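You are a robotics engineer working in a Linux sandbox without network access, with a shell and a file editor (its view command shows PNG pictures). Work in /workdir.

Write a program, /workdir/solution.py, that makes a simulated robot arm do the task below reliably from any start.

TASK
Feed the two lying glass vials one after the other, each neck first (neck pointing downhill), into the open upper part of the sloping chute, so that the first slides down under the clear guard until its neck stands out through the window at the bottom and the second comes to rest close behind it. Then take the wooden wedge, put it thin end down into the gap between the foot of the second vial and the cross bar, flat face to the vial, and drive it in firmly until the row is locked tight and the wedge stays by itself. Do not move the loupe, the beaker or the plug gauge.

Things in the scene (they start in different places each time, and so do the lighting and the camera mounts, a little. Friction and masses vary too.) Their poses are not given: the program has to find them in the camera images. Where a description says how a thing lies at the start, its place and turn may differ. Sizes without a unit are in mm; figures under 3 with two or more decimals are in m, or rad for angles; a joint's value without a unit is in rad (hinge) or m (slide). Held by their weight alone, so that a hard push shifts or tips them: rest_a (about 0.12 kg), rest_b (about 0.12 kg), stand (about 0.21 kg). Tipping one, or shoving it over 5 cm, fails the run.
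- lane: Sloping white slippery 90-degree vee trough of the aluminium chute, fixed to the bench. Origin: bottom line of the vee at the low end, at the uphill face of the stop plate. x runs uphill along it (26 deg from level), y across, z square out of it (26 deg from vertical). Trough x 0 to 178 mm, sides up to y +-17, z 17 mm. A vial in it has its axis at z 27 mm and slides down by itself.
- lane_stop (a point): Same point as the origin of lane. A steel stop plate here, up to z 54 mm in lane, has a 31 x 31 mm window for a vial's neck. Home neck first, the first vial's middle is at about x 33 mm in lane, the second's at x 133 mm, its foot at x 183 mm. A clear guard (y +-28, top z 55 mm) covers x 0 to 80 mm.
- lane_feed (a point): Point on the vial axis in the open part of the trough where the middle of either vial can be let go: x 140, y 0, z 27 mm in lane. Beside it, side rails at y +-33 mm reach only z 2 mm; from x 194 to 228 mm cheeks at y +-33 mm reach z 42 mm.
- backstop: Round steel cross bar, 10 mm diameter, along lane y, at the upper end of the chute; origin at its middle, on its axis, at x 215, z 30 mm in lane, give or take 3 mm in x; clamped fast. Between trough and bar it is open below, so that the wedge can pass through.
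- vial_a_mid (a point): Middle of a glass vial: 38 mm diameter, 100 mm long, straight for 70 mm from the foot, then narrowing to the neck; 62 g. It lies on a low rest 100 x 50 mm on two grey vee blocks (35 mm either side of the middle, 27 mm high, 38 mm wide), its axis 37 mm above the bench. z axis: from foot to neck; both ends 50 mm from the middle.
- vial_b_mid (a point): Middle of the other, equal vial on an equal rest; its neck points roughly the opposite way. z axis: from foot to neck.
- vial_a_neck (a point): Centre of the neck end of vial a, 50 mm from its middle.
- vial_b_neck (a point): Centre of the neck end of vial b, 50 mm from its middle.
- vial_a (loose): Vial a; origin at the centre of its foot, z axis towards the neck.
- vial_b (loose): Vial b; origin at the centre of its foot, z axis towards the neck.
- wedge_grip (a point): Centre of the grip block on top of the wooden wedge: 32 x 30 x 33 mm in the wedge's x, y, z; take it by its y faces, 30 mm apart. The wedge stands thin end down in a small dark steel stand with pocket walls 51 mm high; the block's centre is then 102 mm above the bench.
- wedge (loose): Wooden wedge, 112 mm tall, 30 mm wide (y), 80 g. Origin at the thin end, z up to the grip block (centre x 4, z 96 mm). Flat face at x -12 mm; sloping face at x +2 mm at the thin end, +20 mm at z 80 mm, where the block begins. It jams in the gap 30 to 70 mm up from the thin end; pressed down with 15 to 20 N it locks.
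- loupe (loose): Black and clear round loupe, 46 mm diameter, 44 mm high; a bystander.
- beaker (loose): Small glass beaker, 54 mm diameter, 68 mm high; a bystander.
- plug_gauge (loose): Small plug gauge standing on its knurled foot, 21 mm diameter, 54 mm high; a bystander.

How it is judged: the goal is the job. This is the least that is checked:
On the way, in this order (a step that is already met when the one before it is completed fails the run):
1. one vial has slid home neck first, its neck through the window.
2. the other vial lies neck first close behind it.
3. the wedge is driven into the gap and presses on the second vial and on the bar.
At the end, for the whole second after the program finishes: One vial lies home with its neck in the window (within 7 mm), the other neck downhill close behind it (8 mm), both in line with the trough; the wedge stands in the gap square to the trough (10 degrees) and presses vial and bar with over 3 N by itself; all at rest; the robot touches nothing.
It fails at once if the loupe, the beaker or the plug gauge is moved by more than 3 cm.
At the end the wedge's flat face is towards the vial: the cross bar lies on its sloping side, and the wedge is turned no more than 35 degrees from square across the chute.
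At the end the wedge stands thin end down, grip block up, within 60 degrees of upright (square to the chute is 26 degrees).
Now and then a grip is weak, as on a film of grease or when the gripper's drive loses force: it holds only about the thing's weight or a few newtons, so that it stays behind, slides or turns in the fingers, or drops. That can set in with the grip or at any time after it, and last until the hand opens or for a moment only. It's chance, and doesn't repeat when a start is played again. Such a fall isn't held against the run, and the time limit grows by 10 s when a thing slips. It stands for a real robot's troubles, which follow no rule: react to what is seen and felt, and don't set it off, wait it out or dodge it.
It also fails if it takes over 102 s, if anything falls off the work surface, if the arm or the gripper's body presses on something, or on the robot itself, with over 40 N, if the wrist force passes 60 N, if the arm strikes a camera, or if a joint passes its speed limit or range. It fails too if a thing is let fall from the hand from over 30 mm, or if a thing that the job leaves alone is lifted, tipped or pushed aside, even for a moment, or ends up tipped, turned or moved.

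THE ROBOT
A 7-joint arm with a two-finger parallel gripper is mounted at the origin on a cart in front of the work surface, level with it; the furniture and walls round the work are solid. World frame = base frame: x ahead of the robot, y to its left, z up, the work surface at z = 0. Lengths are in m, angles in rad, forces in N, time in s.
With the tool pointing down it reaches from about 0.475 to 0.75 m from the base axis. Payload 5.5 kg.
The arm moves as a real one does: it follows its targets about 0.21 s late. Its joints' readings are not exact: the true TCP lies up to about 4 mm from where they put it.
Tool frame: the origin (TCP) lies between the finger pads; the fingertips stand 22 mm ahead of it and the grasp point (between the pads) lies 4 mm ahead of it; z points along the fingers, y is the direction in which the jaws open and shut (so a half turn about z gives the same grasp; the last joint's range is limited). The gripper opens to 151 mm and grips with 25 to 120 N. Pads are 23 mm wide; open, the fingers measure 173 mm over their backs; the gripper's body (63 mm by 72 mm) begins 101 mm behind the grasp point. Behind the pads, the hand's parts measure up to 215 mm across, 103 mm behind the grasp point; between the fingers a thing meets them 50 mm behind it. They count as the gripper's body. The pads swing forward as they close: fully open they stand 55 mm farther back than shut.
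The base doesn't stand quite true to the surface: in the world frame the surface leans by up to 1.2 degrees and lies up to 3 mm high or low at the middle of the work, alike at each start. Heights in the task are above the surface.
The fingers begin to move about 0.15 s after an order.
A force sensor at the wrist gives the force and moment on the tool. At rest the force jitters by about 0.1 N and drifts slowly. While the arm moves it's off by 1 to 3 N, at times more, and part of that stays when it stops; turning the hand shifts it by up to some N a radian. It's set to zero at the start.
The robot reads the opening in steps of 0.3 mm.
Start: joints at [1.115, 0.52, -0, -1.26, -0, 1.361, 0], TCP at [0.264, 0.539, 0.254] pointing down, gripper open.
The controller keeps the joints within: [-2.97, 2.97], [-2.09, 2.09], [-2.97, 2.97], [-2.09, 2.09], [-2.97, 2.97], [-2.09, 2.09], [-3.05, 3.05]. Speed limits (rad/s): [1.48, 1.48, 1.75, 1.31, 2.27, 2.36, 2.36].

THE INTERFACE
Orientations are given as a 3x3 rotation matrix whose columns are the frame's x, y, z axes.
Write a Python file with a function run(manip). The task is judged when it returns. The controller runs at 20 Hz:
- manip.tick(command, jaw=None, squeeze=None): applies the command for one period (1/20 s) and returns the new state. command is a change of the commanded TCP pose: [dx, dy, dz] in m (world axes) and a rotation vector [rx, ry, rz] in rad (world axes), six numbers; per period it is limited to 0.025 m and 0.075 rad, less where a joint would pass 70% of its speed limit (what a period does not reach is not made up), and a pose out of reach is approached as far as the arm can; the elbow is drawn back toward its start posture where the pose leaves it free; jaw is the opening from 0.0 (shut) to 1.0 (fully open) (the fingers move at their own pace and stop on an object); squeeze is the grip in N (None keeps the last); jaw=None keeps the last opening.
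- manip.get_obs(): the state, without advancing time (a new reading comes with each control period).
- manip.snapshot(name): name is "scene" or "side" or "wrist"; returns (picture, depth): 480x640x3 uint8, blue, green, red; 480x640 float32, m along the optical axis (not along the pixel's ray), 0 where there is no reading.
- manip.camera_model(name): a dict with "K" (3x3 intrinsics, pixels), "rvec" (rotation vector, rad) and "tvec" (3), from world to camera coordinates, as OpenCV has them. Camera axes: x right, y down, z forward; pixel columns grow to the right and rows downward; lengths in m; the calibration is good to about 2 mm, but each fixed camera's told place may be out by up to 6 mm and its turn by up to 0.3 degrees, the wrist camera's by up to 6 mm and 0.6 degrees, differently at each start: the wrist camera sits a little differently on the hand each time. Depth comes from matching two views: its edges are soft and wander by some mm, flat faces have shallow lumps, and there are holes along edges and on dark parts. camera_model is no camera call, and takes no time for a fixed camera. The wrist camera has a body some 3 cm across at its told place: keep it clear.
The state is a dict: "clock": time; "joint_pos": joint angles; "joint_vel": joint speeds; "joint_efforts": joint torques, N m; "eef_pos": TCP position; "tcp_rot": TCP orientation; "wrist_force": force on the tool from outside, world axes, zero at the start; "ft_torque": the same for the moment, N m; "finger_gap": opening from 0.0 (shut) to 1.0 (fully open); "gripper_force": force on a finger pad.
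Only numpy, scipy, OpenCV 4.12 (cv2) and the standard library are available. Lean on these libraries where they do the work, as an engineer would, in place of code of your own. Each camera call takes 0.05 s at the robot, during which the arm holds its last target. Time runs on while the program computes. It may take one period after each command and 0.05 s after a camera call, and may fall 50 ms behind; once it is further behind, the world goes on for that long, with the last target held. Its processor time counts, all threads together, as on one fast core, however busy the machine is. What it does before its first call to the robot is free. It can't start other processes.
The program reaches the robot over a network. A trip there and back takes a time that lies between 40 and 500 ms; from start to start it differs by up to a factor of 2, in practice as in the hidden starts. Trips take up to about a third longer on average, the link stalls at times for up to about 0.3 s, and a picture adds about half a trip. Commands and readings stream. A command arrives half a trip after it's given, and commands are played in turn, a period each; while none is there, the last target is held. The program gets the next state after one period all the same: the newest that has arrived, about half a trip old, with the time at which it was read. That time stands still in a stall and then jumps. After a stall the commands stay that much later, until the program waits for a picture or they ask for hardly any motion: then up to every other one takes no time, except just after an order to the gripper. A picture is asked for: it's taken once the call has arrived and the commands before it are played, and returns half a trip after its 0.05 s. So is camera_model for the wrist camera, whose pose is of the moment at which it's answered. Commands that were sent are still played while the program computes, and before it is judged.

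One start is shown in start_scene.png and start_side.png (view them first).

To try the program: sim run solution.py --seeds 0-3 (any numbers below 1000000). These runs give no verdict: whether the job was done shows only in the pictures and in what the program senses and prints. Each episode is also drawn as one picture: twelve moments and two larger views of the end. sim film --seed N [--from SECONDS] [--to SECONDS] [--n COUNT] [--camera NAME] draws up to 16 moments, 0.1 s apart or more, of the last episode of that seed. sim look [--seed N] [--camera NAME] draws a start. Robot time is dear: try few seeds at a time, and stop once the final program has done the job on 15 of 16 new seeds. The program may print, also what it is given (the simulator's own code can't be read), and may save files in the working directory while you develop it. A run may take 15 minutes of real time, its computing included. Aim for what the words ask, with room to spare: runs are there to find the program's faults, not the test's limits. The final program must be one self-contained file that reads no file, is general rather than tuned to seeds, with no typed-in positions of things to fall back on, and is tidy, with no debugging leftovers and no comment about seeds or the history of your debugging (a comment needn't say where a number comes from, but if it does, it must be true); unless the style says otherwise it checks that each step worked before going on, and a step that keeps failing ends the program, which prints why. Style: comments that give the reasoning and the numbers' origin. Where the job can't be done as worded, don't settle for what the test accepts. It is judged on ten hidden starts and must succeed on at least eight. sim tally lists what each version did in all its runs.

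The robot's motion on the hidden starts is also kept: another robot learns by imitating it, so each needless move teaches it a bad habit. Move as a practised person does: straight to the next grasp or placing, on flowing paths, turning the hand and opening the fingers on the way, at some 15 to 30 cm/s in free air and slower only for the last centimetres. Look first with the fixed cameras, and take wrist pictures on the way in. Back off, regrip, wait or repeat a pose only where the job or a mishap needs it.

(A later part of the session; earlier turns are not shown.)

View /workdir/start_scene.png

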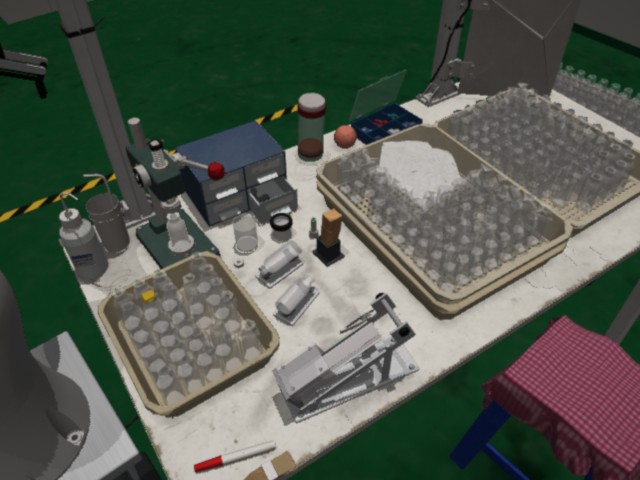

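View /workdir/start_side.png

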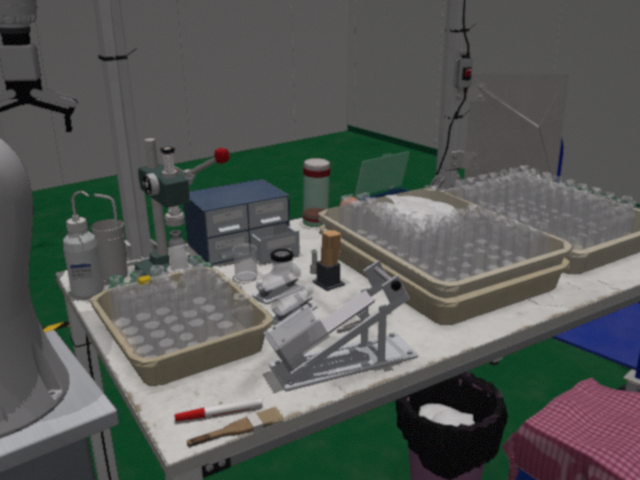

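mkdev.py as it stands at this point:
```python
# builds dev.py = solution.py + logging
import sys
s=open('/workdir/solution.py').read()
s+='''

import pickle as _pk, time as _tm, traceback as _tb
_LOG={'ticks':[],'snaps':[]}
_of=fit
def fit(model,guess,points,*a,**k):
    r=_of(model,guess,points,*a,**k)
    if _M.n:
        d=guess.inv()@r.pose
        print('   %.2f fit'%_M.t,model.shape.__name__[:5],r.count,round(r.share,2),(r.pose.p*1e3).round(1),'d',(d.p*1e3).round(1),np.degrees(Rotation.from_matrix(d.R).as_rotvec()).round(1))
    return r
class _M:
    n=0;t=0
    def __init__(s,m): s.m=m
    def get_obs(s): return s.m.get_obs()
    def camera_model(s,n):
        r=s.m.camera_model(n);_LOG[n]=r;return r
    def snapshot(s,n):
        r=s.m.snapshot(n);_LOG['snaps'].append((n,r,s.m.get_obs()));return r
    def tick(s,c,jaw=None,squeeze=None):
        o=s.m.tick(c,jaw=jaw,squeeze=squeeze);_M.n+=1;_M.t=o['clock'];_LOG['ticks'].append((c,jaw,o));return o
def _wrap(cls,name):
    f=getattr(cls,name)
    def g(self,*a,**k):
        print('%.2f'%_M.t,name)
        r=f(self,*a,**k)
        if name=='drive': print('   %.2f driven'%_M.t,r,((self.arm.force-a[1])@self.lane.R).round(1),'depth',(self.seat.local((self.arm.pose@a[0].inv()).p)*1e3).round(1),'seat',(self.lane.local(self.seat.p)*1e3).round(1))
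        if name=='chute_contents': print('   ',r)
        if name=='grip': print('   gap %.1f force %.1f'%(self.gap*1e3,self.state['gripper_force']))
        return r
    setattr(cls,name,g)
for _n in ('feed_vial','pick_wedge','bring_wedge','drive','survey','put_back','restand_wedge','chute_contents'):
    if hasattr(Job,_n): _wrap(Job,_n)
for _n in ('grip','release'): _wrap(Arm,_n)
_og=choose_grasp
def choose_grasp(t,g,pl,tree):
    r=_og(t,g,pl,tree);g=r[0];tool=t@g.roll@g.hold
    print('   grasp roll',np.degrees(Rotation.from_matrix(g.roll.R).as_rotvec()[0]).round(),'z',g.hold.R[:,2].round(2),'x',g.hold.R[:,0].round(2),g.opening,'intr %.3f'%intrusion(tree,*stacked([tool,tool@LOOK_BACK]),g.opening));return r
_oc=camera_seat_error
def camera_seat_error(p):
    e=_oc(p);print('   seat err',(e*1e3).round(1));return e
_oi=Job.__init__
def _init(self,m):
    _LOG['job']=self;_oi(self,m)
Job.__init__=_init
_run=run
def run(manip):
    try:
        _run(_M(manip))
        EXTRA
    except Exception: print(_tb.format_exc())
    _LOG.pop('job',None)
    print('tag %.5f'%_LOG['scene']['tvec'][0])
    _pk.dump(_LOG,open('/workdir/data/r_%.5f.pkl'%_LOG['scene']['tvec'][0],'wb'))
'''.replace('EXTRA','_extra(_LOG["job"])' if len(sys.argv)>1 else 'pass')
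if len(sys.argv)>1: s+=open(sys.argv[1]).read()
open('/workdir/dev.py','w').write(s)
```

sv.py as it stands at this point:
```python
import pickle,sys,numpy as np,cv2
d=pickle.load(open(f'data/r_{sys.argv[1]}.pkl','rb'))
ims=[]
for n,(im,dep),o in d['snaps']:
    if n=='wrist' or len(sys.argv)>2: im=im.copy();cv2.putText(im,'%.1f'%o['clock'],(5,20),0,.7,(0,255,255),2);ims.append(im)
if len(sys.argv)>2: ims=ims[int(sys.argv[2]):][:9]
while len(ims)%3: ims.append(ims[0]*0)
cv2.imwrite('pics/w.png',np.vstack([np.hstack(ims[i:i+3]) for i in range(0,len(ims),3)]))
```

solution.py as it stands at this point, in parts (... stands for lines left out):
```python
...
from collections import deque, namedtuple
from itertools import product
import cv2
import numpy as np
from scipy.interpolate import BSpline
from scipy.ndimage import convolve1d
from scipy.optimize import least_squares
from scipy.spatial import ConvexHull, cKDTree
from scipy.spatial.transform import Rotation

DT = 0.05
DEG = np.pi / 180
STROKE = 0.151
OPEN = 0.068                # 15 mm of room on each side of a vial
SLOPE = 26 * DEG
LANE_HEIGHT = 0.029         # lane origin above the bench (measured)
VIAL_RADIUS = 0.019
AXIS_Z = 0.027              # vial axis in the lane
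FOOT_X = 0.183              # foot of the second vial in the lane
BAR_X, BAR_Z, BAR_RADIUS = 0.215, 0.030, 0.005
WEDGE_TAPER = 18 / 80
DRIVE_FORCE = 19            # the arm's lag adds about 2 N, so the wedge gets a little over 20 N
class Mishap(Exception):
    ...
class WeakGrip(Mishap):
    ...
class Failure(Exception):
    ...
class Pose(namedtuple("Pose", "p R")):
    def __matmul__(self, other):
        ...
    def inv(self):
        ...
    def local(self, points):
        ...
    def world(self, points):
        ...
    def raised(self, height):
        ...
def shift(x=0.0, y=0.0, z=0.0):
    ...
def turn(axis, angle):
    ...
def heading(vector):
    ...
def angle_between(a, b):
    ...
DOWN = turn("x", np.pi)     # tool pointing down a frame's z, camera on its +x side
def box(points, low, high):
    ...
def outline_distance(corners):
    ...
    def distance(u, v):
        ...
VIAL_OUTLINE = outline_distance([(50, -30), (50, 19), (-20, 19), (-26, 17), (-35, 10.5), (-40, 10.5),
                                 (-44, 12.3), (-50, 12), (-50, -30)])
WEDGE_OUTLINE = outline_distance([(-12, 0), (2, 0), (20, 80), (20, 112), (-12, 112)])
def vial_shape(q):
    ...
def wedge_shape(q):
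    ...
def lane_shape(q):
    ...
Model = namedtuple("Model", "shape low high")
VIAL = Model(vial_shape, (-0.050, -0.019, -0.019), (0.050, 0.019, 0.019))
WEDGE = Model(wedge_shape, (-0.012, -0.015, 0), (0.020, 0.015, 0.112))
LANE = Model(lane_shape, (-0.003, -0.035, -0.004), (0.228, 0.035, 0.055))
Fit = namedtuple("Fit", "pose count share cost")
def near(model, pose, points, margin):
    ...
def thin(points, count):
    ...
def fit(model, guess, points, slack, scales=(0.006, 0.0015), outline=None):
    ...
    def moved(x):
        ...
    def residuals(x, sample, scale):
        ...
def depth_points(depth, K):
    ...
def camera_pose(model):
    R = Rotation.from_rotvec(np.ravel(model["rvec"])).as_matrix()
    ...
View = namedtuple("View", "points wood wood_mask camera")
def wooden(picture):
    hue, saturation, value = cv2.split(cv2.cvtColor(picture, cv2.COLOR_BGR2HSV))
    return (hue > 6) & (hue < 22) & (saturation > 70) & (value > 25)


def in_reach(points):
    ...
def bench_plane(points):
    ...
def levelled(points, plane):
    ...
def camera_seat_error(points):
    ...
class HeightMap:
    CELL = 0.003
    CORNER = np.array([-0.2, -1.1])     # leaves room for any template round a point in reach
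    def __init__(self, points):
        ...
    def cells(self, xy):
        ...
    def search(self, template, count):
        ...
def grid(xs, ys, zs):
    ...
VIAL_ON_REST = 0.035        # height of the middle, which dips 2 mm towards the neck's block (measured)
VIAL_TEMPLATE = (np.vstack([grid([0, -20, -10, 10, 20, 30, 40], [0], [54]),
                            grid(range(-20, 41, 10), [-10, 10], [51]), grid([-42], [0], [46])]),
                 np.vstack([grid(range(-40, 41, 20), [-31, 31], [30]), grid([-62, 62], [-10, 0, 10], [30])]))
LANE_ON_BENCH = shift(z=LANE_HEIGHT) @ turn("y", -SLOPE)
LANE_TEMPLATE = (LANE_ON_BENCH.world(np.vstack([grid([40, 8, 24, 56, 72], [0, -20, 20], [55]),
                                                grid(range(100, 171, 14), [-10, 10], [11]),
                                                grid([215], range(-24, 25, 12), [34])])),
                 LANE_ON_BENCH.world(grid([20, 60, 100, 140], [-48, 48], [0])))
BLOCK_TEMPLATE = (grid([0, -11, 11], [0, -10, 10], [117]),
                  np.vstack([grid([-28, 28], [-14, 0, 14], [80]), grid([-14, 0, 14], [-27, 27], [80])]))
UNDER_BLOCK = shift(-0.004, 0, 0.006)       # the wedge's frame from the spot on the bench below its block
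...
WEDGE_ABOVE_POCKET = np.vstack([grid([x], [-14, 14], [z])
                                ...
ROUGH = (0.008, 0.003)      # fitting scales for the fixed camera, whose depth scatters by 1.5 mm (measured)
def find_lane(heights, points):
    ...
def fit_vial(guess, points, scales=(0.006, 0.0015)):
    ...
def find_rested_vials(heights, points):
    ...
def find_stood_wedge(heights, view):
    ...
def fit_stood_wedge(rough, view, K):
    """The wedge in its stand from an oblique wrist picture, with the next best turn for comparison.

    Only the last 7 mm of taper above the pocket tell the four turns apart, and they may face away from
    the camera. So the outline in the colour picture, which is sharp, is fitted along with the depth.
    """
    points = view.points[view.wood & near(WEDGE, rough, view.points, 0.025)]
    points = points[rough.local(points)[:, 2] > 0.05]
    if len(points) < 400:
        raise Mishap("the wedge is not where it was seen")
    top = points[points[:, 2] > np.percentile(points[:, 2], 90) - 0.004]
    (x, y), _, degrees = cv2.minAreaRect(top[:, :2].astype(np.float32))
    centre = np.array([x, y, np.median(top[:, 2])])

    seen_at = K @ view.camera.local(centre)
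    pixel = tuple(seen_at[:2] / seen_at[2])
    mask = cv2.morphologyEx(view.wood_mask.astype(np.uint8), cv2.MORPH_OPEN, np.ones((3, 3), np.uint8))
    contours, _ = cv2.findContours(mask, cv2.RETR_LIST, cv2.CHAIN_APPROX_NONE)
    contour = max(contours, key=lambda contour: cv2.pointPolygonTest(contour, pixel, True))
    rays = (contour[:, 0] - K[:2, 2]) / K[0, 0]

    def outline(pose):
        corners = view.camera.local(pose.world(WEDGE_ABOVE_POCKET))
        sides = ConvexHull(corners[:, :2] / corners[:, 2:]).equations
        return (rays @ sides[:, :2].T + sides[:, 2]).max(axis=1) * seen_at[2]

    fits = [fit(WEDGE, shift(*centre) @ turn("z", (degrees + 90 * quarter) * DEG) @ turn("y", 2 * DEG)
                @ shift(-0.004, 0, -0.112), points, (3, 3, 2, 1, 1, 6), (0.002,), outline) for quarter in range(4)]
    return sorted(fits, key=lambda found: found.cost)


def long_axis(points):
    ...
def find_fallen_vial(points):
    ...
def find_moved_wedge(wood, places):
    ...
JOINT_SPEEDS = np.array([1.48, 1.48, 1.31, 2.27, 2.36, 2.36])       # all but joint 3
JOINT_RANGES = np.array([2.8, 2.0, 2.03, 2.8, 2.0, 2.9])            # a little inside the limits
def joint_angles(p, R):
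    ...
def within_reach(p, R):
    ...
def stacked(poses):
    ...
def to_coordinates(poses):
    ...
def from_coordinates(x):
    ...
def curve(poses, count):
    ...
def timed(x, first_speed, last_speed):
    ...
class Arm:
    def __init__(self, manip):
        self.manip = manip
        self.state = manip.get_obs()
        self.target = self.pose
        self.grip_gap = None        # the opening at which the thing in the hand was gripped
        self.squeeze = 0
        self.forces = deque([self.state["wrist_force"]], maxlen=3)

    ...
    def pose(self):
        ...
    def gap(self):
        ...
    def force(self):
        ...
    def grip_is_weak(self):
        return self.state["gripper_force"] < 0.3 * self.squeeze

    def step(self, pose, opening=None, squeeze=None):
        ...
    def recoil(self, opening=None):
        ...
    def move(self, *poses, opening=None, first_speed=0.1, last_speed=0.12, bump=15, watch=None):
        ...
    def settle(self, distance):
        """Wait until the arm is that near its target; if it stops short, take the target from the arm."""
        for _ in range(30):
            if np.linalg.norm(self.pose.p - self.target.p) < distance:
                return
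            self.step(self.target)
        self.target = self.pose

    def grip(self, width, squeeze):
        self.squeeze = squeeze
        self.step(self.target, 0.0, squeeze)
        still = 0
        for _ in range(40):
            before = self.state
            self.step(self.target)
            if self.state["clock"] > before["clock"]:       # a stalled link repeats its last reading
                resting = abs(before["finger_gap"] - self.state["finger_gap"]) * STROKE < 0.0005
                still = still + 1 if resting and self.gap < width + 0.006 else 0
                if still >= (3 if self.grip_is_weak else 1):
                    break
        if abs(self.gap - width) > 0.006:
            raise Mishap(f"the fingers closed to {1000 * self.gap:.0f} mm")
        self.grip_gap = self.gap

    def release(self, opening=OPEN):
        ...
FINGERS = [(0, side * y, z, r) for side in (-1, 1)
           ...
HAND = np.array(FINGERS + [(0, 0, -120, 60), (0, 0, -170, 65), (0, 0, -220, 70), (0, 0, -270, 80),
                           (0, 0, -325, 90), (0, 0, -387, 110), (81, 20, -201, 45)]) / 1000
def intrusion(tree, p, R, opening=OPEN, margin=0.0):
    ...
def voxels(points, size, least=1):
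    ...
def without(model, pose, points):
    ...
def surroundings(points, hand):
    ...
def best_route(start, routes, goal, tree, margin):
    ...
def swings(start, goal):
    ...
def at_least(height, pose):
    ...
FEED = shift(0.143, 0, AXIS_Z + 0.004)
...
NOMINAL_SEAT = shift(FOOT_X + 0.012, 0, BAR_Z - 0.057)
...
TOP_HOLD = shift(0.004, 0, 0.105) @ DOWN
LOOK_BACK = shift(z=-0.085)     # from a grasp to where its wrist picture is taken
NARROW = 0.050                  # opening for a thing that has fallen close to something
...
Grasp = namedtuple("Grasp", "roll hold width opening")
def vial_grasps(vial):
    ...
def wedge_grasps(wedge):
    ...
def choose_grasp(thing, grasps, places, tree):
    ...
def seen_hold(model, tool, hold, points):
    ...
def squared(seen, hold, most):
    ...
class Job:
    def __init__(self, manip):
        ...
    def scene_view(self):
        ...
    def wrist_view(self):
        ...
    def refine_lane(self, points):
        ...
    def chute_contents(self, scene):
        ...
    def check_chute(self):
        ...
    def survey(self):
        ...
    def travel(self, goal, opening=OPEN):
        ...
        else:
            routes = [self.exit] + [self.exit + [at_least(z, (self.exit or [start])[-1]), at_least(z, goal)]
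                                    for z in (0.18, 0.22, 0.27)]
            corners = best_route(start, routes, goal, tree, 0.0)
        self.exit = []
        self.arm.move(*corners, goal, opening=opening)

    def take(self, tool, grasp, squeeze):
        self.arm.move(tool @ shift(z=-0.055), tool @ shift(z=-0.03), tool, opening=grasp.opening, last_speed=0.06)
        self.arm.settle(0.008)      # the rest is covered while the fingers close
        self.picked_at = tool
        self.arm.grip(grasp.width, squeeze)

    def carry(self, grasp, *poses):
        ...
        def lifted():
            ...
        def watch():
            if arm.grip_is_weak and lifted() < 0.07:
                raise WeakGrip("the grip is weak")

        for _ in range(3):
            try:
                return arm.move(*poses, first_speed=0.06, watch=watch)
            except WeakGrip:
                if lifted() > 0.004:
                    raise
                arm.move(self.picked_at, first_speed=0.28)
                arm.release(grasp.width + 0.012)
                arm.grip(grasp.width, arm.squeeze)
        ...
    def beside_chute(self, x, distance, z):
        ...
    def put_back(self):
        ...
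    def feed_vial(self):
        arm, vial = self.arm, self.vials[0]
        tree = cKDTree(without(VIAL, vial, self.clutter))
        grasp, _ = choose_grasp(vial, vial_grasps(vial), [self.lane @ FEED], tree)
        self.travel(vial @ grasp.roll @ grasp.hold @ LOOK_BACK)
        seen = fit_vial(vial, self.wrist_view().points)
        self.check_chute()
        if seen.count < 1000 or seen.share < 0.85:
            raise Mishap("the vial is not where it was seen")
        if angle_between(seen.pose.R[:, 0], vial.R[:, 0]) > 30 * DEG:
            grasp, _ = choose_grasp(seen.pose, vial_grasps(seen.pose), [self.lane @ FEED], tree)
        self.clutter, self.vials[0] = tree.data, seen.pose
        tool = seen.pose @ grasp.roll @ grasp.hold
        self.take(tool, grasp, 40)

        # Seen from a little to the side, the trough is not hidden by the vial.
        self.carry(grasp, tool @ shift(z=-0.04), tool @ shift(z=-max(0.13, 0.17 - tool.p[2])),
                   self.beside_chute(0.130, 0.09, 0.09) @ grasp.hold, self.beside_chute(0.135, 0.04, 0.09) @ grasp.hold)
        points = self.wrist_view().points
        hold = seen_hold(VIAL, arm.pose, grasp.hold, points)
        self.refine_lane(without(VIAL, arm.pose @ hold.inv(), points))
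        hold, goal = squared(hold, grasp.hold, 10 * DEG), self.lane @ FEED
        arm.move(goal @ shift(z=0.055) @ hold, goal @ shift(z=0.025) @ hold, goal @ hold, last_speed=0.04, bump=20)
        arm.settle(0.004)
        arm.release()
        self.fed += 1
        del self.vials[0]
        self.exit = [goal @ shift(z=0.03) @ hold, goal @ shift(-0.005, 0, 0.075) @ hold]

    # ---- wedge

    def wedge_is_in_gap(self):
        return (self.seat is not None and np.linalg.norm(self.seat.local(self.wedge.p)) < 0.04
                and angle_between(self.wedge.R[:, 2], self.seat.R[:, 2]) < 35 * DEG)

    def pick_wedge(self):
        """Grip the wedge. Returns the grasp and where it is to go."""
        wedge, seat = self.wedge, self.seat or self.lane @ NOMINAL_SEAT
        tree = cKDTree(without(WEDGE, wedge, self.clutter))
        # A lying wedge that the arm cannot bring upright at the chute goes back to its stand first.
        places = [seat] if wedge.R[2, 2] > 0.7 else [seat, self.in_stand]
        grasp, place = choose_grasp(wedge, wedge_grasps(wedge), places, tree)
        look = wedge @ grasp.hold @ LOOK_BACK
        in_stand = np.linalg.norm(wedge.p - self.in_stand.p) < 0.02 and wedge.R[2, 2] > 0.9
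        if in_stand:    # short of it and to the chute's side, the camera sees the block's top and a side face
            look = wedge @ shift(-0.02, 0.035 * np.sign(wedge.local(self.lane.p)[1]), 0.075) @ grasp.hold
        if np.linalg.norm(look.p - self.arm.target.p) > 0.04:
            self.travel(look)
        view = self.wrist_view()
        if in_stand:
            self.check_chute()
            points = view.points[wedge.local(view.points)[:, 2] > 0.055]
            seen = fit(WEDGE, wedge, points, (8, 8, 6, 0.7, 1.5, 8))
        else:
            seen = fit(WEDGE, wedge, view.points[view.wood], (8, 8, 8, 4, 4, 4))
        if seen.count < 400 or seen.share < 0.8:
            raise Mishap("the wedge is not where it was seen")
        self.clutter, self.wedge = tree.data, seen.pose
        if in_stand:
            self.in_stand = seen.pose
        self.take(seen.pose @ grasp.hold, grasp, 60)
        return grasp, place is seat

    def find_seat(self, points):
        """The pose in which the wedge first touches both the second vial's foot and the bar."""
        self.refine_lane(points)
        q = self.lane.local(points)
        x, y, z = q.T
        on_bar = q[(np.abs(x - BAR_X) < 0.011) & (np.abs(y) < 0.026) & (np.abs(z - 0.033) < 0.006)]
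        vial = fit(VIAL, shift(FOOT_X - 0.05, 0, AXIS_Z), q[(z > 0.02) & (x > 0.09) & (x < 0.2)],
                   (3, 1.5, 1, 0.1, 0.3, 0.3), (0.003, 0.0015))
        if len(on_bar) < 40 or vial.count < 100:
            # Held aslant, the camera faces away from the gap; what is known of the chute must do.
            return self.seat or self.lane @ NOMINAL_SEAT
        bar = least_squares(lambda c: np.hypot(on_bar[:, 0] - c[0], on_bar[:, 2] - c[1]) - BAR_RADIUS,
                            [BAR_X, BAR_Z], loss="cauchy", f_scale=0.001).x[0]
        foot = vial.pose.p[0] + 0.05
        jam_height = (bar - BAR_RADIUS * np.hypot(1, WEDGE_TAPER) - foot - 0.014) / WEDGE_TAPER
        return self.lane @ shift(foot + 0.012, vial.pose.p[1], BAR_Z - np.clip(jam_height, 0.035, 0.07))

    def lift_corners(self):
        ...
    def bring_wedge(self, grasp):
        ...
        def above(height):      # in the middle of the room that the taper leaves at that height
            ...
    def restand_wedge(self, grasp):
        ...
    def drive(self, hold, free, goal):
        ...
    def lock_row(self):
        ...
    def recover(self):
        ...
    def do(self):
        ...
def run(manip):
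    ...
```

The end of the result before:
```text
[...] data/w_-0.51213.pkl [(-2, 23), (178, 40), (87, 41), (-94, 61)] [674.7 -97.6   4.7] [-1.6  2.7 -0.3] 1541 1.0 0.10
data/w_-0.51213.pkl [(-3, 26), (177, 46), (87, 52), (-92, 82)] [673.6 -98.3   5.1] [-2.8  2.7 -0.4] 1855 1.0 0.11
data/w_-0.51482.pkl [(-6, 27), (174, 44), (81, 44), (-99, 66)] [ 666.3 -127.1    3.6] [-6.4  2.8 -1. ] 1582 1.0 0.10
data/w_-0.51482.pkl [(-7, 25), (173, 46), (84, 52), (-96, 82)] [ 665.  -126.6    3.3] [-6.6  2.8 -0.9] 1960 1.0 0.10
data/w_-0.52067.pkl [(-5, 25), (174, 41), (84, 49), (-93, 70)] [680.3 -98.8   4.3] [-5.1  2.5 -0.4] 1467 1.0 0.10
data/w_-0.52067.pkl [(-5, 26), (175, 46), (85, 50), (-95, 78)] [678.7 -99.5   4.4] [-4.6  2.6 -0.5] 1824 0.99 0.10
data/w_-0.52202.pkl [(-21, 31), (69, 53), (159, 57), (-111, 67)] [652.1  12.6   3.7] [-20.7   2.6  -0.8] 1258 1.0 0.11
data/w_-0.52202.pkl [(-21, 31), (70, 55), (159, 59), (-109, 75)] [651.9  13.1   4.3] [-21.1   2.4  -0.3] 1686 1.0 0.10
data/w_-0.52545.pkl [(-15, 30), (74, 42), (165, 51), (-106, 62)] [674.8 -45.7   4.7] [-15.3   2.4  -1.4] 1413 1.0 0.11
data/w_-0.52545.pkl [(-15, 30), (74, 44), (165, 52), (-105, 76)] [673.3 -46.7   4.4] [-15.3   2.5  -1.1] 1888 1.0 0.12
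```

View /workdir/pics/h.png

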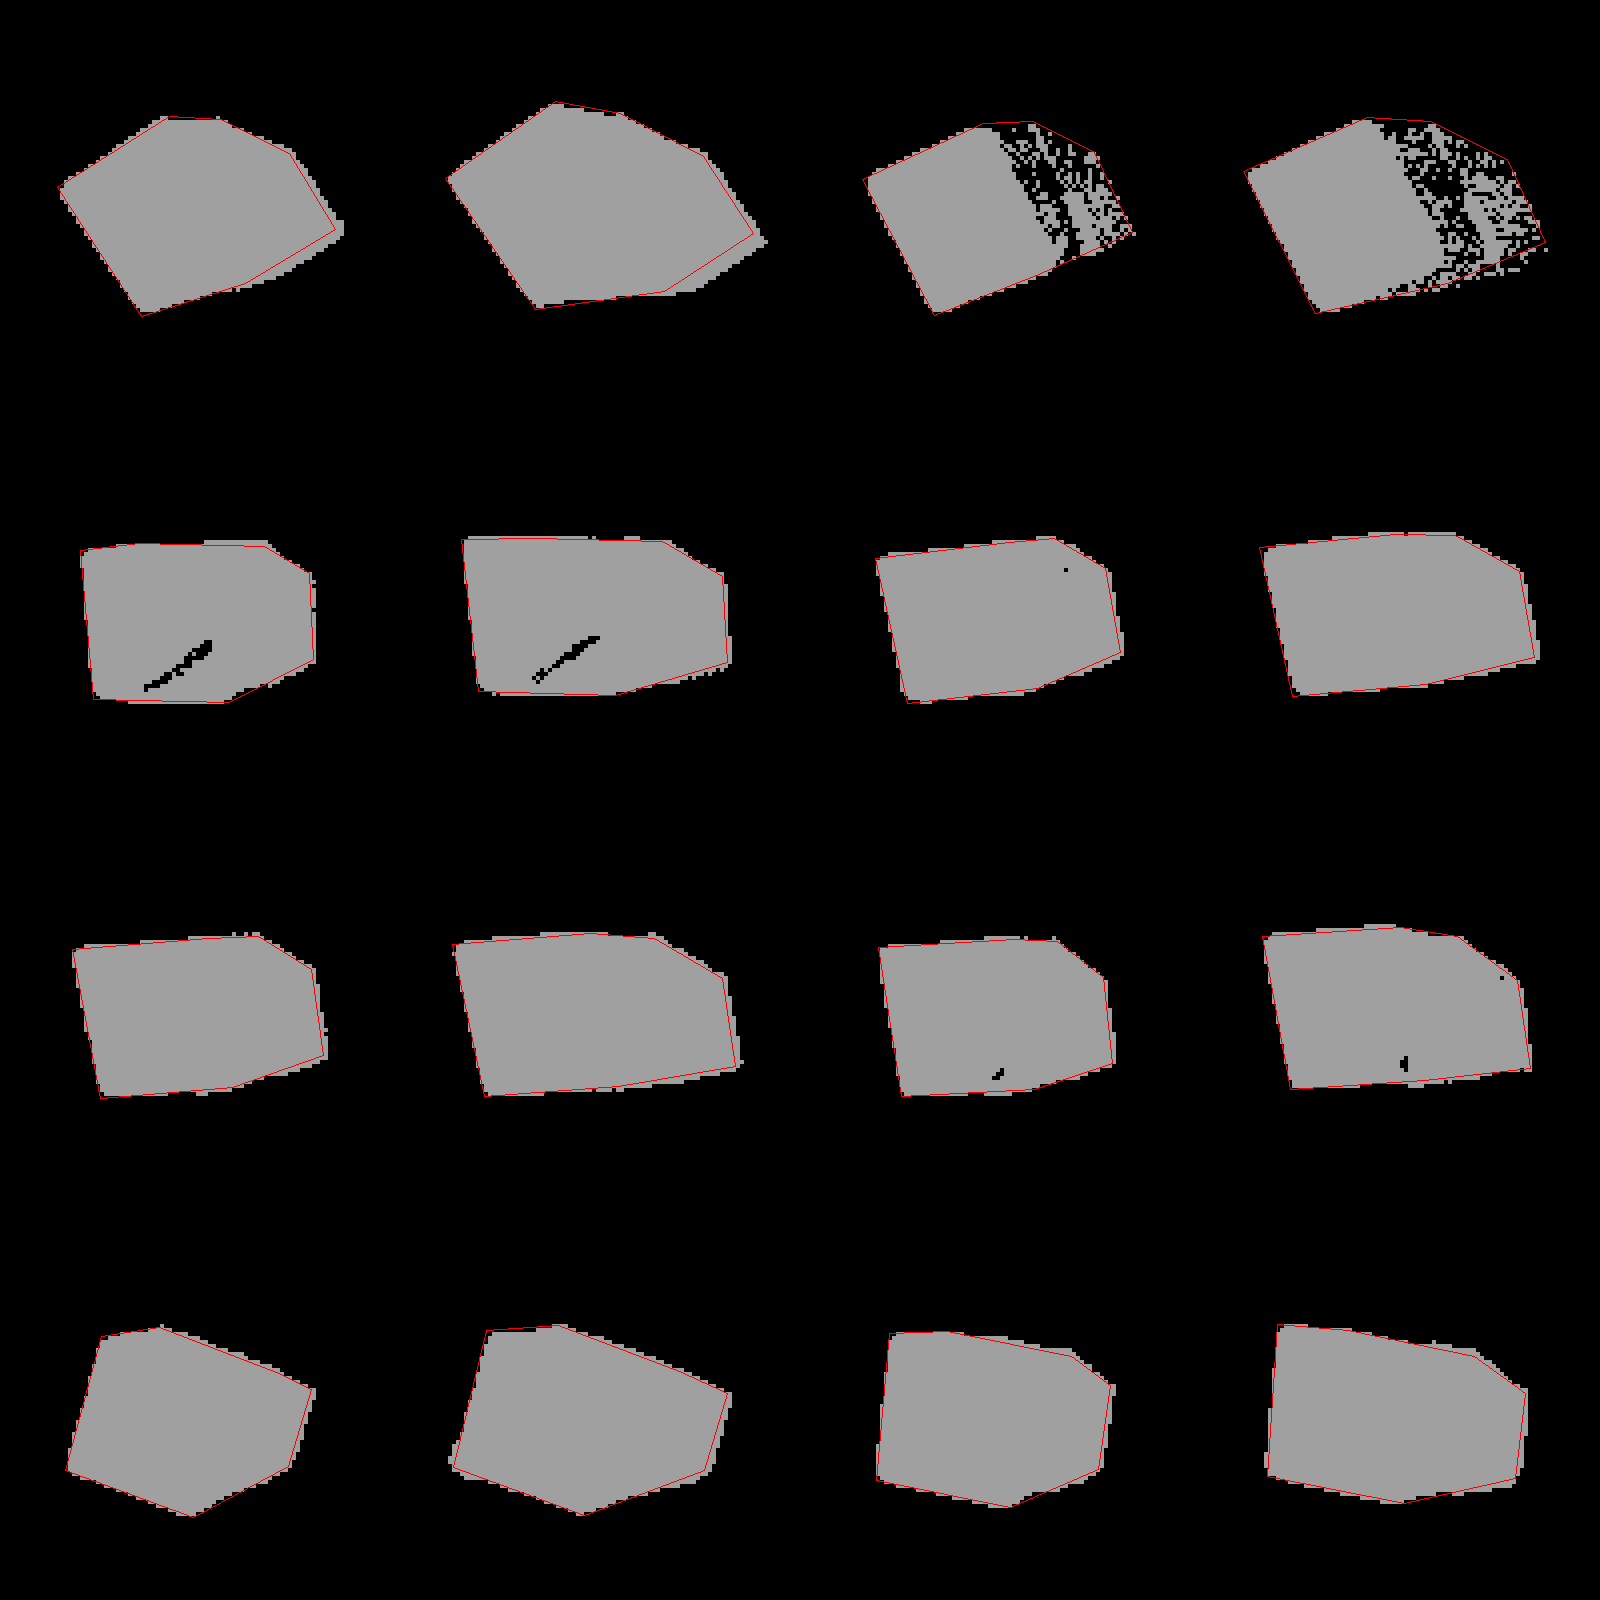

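```bash
cd /workdir; python3 - <<'E'
s=open('solution.py').read()
s=s.replace('''    hue, saturation, value = cv2.split(cv2.cvtColor(picture, cv2.COLOR_BGR2HSV))
    return (hue > 6) & (hue < 22) & (saturation > 70) & (value > 25)
''','''    """Orange pixels. The lamp's tint is taken out first, by the bench, which is most of what is bright."""
    sample = picture[::8, ::8].reshape(-1, 3)
    white = np.median(sample[sample.min(axis=1) >= np.percentile(sample.min(axis=1), 65)], axis=0)
    balanced = cv2.transform(cv2.GaussianBlur(picture, (3, 3), 0.7), np.diag(white.min() / white))
    hue, saturation, value = cv2.split(cv2.cvtColor(balanced, cv2.COLOR_BGR2HSV))
    return (hue > 4) & (hue < 24) & (saturation > 52) & (value > 25)
''')
s=s.replace('''"""The wedge in its stand from an oblique wrist picture, with the next best turn for comparison.''','''"""The wedge in its stand, from an oblique wrist picture.''')
s=s.replace('''    return sorted(fits, key=lambda found: found.cost)
''','''    # Wrong turns fit worse by 12 or more in a clear picture (measured); a close call goes to the least turning.
    return min(fits, key=lambda found: found.cost - 4 * found.pose.R[:, 0] @ rough.R[:, 0])
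''')
a=s.index("    def pick_wedge(self)");b=s.index("    def find_seat")
s=s[:a]+'''    def pick_wedge(self):
        """Grip the wedge. Returns the grasp and whether it goes to the chute (or else to its stand)."""
        wedge, seat = self.wedge, self.seat or self.lane @ NOMINAL_SEAT
        tree = cKDTree(without(WEDGE, wedge, self.clutter))
        # A lying wedge that the arm cannot bring upright at the chute goes back to its stand first.
        places = [seat] if wedge.R[2, 2] > 0.7 else [seat, self.in_stand]
        if np.linalg.norm(wedge.p - self.in_stand.p) < 0.02 and wedge.R[2, 2] > 0.9:
            # On the way from the chute, 9 cm short of the wedge, the camera sees its top and its side.
            back = turn("z", heading(self.lane.world(FEED.p) - wedge.p)).world([0.09, 0, 0.075])
            self.travel(shift(*back) @ wedge @ TOP_HOLD)
            seen = fit_stood_wedge(wedge, self.wrist_view(), self.wrist_K)
            self.check_chute()
            self.in_stand = seen.pose
            grasp, place = choose_grasp(seen.pose, wedge_grasps(seen.pose), places, tree)
        else:
            grasp, place = choose_grasp(wedge, wedge_grasps(wedge), places, tree)
            look = wedge @ grasp.hold @ LOOK_BACK
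            if np.linalg.norm(look.p - self.arm.target.p) > 0.04:
                self.travel(look)
            view = self.wrist_view()
            seen = fit(WEDGE, wedge, view.points[view.wood], (8, 8, 8, 4, 4, 4))
        if seen.count < 400 or seen.share < 0.8:
            raise Mishap("the wedge is not where it was seen")
        self.clutter, self.wedge = tree.data, seen.pose
        self.take(seen.pose @ grasp.hold, grasp)
        return grasp, place is seat

'''+s[b:]
s=s.replace("def take(self, tool, grasp, squeeze):","def take(self, tool, grasp):").replace("self.take(tool, grasp, 40)","self.take(tool, grasp)")
s=s.replace("self.arm.grip(grasp.width, squeeze)","self.arm.grip(grasp.width)").replace("arm.grip(grasp.width, arm.squeeze)","arm.grip(grasp.width)")
s=s.replace("        self.squeeze = 0\n","").replace("0.3 * self.squeeze","0.3 * SQUEEZE").replace('''    def grip(self, width, squeeze):
        self.squeeze = squeeze
        self.step(self.target, 0.0, squeeze)''','''    def grip(self, width):
        self.step(self.target, 0.0, SQUEEZE)''')
s=s.replace("SLOPE = 26","SQUEEZE = 45\nSLOPE = 26")
s=s.replace('''        if abs(self.gap - width) > 0.006:
''','''        # The pads give 1 mm under 28 N (measured). Too wide a grip means the wrong faces, or askew.
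        excess = self.gap + self.state["gripper_force"] / 28000 - width
        if not -0.005 < excess < 0.0014:
''')
open('solution.py','w').write(s)
s=open('mkdev.py').read()
s=s.replace("_LOG['snaps'].append((n,r,s.m.get_obs()));return r","_pk.dump((n,r,s.m.get_obs()),open('/workdir/data/p_%.5f_%02d.pkl'%(_LOG['scene']['tvec'][0],len(_LOG['snaps'])),'wb'));_LOG['snaps'].append(n);return r")
s=s.replace("np.degrees(Rotation.from_matrix(d.R).as_rotvec()).round(1))","np.degrees(Rotation.from_matrix(d.R).as_rotvec()).round(1),'yaw',round(heading(r.pose.R[:,0])/DEG),'c %.0f'%r.cost)")
s=s.replace("    print('tag %.5f'%_LOG['scene']['tvec'][0])\n","").replace("_LOG['job']=self;_oi(self,m)","_LOG['job']=self;_oi(self,m);print('tag %.5f'%_LOG['scene']['tvec'][0])")
open('mkdev.py','w').write(s)
s=open('sv.py').read()
s=s.replace("d=pickle.load(open(f'data/r_{sys.argv[1]}.pkl','rb'))","import glob;d={'snaps':[pickle.load(open(f,'rb')) for f in sorted(glob.glob(f'data/p_{sys.argv[1]}_*.pkl'))]}")
open('sv.py','w').write(s)
E
cat > tug.py <<'E'

def _extra(j):
    a=j.arm
    for i in range(3):
        a.wait=None
        for _ in range(30): a.step(a.target)
        v=j.wrist_view();fit(WEDGE,j.wedge,v.points[v.wood],(8,4,12,3,10,3))
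    z=a.force;j.take(j.wedge@TOP_HOLD,Grasp(shift(),TOP_HOLD,.03,OPEN));out=[]
    for i in range(60):
        a.step(a.target@shift(.00005,0,-.0002));out.append(round(float(((a.force-z)@j.lane.R)[2]),1))
    print('tug',out[::2])
E
python3 mkdev.py tug.py; sim run dev.py --seeds 6,9 | grep -v 'fit vial\|fit lane'
```

```text
seed 6: stopped at 35.86 s: the force at the wrist passed 60 N (35.86 s, 1.38 s of it while the program computed)
  peaks (forces smoothed over 0.04 s; joint_speed as a share of its limit): {'wrist_N': 66.16, 'joint_speed': 0.62}
  printed:
    tag -0.51166
    0.00 feed_vial
       grasp roll 0.0 z [-0.16  0.   -0.99] x [-0.99  0.    0.16] 0.068 intr 0.000
       seat err [ 0.8  1.8 -3.2]
    6.06 grip
       gap 35.3 force 44.5
    11.66 release
    11.96 feed_vial
       grasp roll 0.0 z [-0.16 -0.   -0.99] x [ 0.99  0.   -0.16] 0.068 intr 0.000
    14.86 chute_contents
        (1, True)
    16.54 grip
       gap 35.6 force 45.0
    20.74 release
    21.18 pick_wedge
       22.89 fit wedge 1606 1.0 [666.4 -65.1   3.9] d [4.9 4.3 0.1] [ 1.6 -1.1 -0.5] yaw 82 c 40
       22.89 fit wedge 1606 1.0 [670.3 -62.    3.7] d [ 8.8 -0.5  0.1] [ 0.6 -4.1  0.8] yaw 174 c 45
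       22.89 fit wedge 1564 0.97 [667.8 -55.5   3.8] d [ 1.3 -4.2 -0. ] [-1.5 -1.7  0.7] yaw -96 c 61
       22.89 fit wedge 1606 1.0 [662.3 -61.1   4. ] d [-1.1  0.3  0.1] [-0.6  0.4  0.7] yaw -6 c 27
    22.89 chute_contents
        (2, True)
       grasp roll 0.0 z [ 0. -0. -1.] x [1. 0. 0.] 0.068 intr 0.000
    24.79 grip
       gap 28.5 force 44.7
    25.39 bring_wedge
       27.95 fit wedge 2050 1.0 [ 567.1 -235.9  165.6] d [ 0.7 -0.1  0.2] [-0.   0.1  0.1] yaw -10 c 29
    29.38 drive
       30.49 driven False [-1.3  1.7  6.7] depth [-1.   0.3 -2.3] seat [195.2  -0.6 -39.8]
    30.49 release
    30.8 s: the hand ran into something
    30.84 release
    31.29 survey
    32.70 chute_contents
        (2, True)
       32.70 fit wedge 0 0.0 [662.3 -61.1   4. ] d [0. 0. 0.] [0. 0. 0.] yaw -6 c inf
       32.70 fit wedge 554 0.99 [ 621.1 -291.4   73. ] d [ 1.4  2.5 -6.2] [-0.1 -1.6 -1.9] yaw -13 c 41
    32.70 pick_wedge
       grasp roll 0.0 z [ 0. -0. -1.] x [1. 0. 0.] 0.068 intr 0.000
       34.21 fit wedge 1020 1.0 [ 619.1 -292.7   72.1] d [-1.8 -1.7  0. ] [-0.6  0.9  0.9] yaw -12 c 33
    35.42 grip
seed 9: ran (43.4 s, 1.17 s of it while the program computed)
  peaks (forces smoothed over 0.04 s; joint_speed as a share of its limit): {'wrist_N': 23.16, 'joint_speed': 0.62}
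  printed:
    tag -0.50452
    0.00 feed_vial
       grasp roll 0.0 z [-0.16  0.   -0.99] x [-0.99  0.    0.16] 0.068 intr 0.000
       seat err [ 1.1  2.6 -0.7]
    6.08 grip
       gap 35.3 force 44.7
    11.18 release
    11.53 feed_vial
       grasp roll 0.0 z [-0.16 -0.   -0.99] x [ 0.99  0.   -0.16] 0.068 intr 0.000
    14.57 chute_contents
        (1, True)
    16.19 grip
       gap 35.6 force 44.9
    20.28 release
    20.63 pick_wedge
       22.43 fit wedge 1541 1.0 [674.2 -24.    3.9] d [-0.4  0.7  0.1] [-0.5  0.4 -0.3] yaw 21 c 27
       22.43 fit wedge 1540 1.0 [680.  -25.6   3.7] d [5.1 3.5 0.1] [ 1.5 -1.2 -1. ] yaw 110 c 48
       22.43 fit wedge 1541 1.0 [684.3 -20.1   3.6] d [ 5.3 -0.7 -0. ] [ 0.4 -2.7 -1.4] yaw -160 c 43
       22.43 fit wedge 1493 0.97 [677.9 -17.4   3.6] d [ 2.4 -2.4 -0.1] [-1.1 -2.3 -1.6] yaw -70 c 67
    22.43 chute_contents
        (2, True)
       grasp roll 0.0 z [ 0. -0. -1.] x [1. 0. 0.] 0.068 intr 0.000
    24.34 grip
       gap 28.5 force 44.8
    24.93 bring_wedge
       27.58 fit wedge 1964 1.0 [ 550.7 -236.6  164.6] d [ 0.2 -0.2 -0.1] [-0.2  0.1 -0. ] yaw -4 c 30
    29.07 drive
       30.61 driven True [-5.4  1.3 19.6] depth [-3.1  0.2 -8.6] seat [ 1.97e+02  1.00e-01 -3.37e+01]
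    30.61 release
       31.87 fit wedge 1233 1.0 [ 605.7 -288.    74.8] d [-0.4  0.6  2.1] [-0.3  0.3  0.2] yaw -4 c 31
    done: the row is locked
       33.67 fit wedge 1255 1.0 [ 607.5 -288.    74.5] d [ 1.5  0.1 -1. ] [ 0.  -0.7 -0.9] yaw -5 c 32
       35.43 fit wedge 1263 1.0 [ 607.7 -288.4   74.6] d [ 1.7 -0.3 -1.1] [-0.3 -0.9  0.8] yaw -3 c 31
       37.18 fit wedge 1264 1.0 [ 607.7 -287.9   74.6] d [ 1.6  0.2 -1.1] [ 0.2 -0.8  0. ] yaw -4 c 32
    38.36 grip
       gap 28.5 force 45.3
    tug [2.3, 2.4, 0.0, 0.0, 0.2, 0.1, -0.0, 0.2, 0.1, 4.4, 4.2, -0.5, -0.6, -0.9, -1.0, -1.0, -1.2, -1.3, -1.4, -1.3, -1.2, -1.2, -1.1, -1.2, -1.2, -1.1, -1.1, -1.0, -1.1, -0.9]
seed 6 drawn, picture: /workdir/pics/film_28_6.png
seed 9 drawn, picture: /workdir/pics/film_28_9.png
2 run
```

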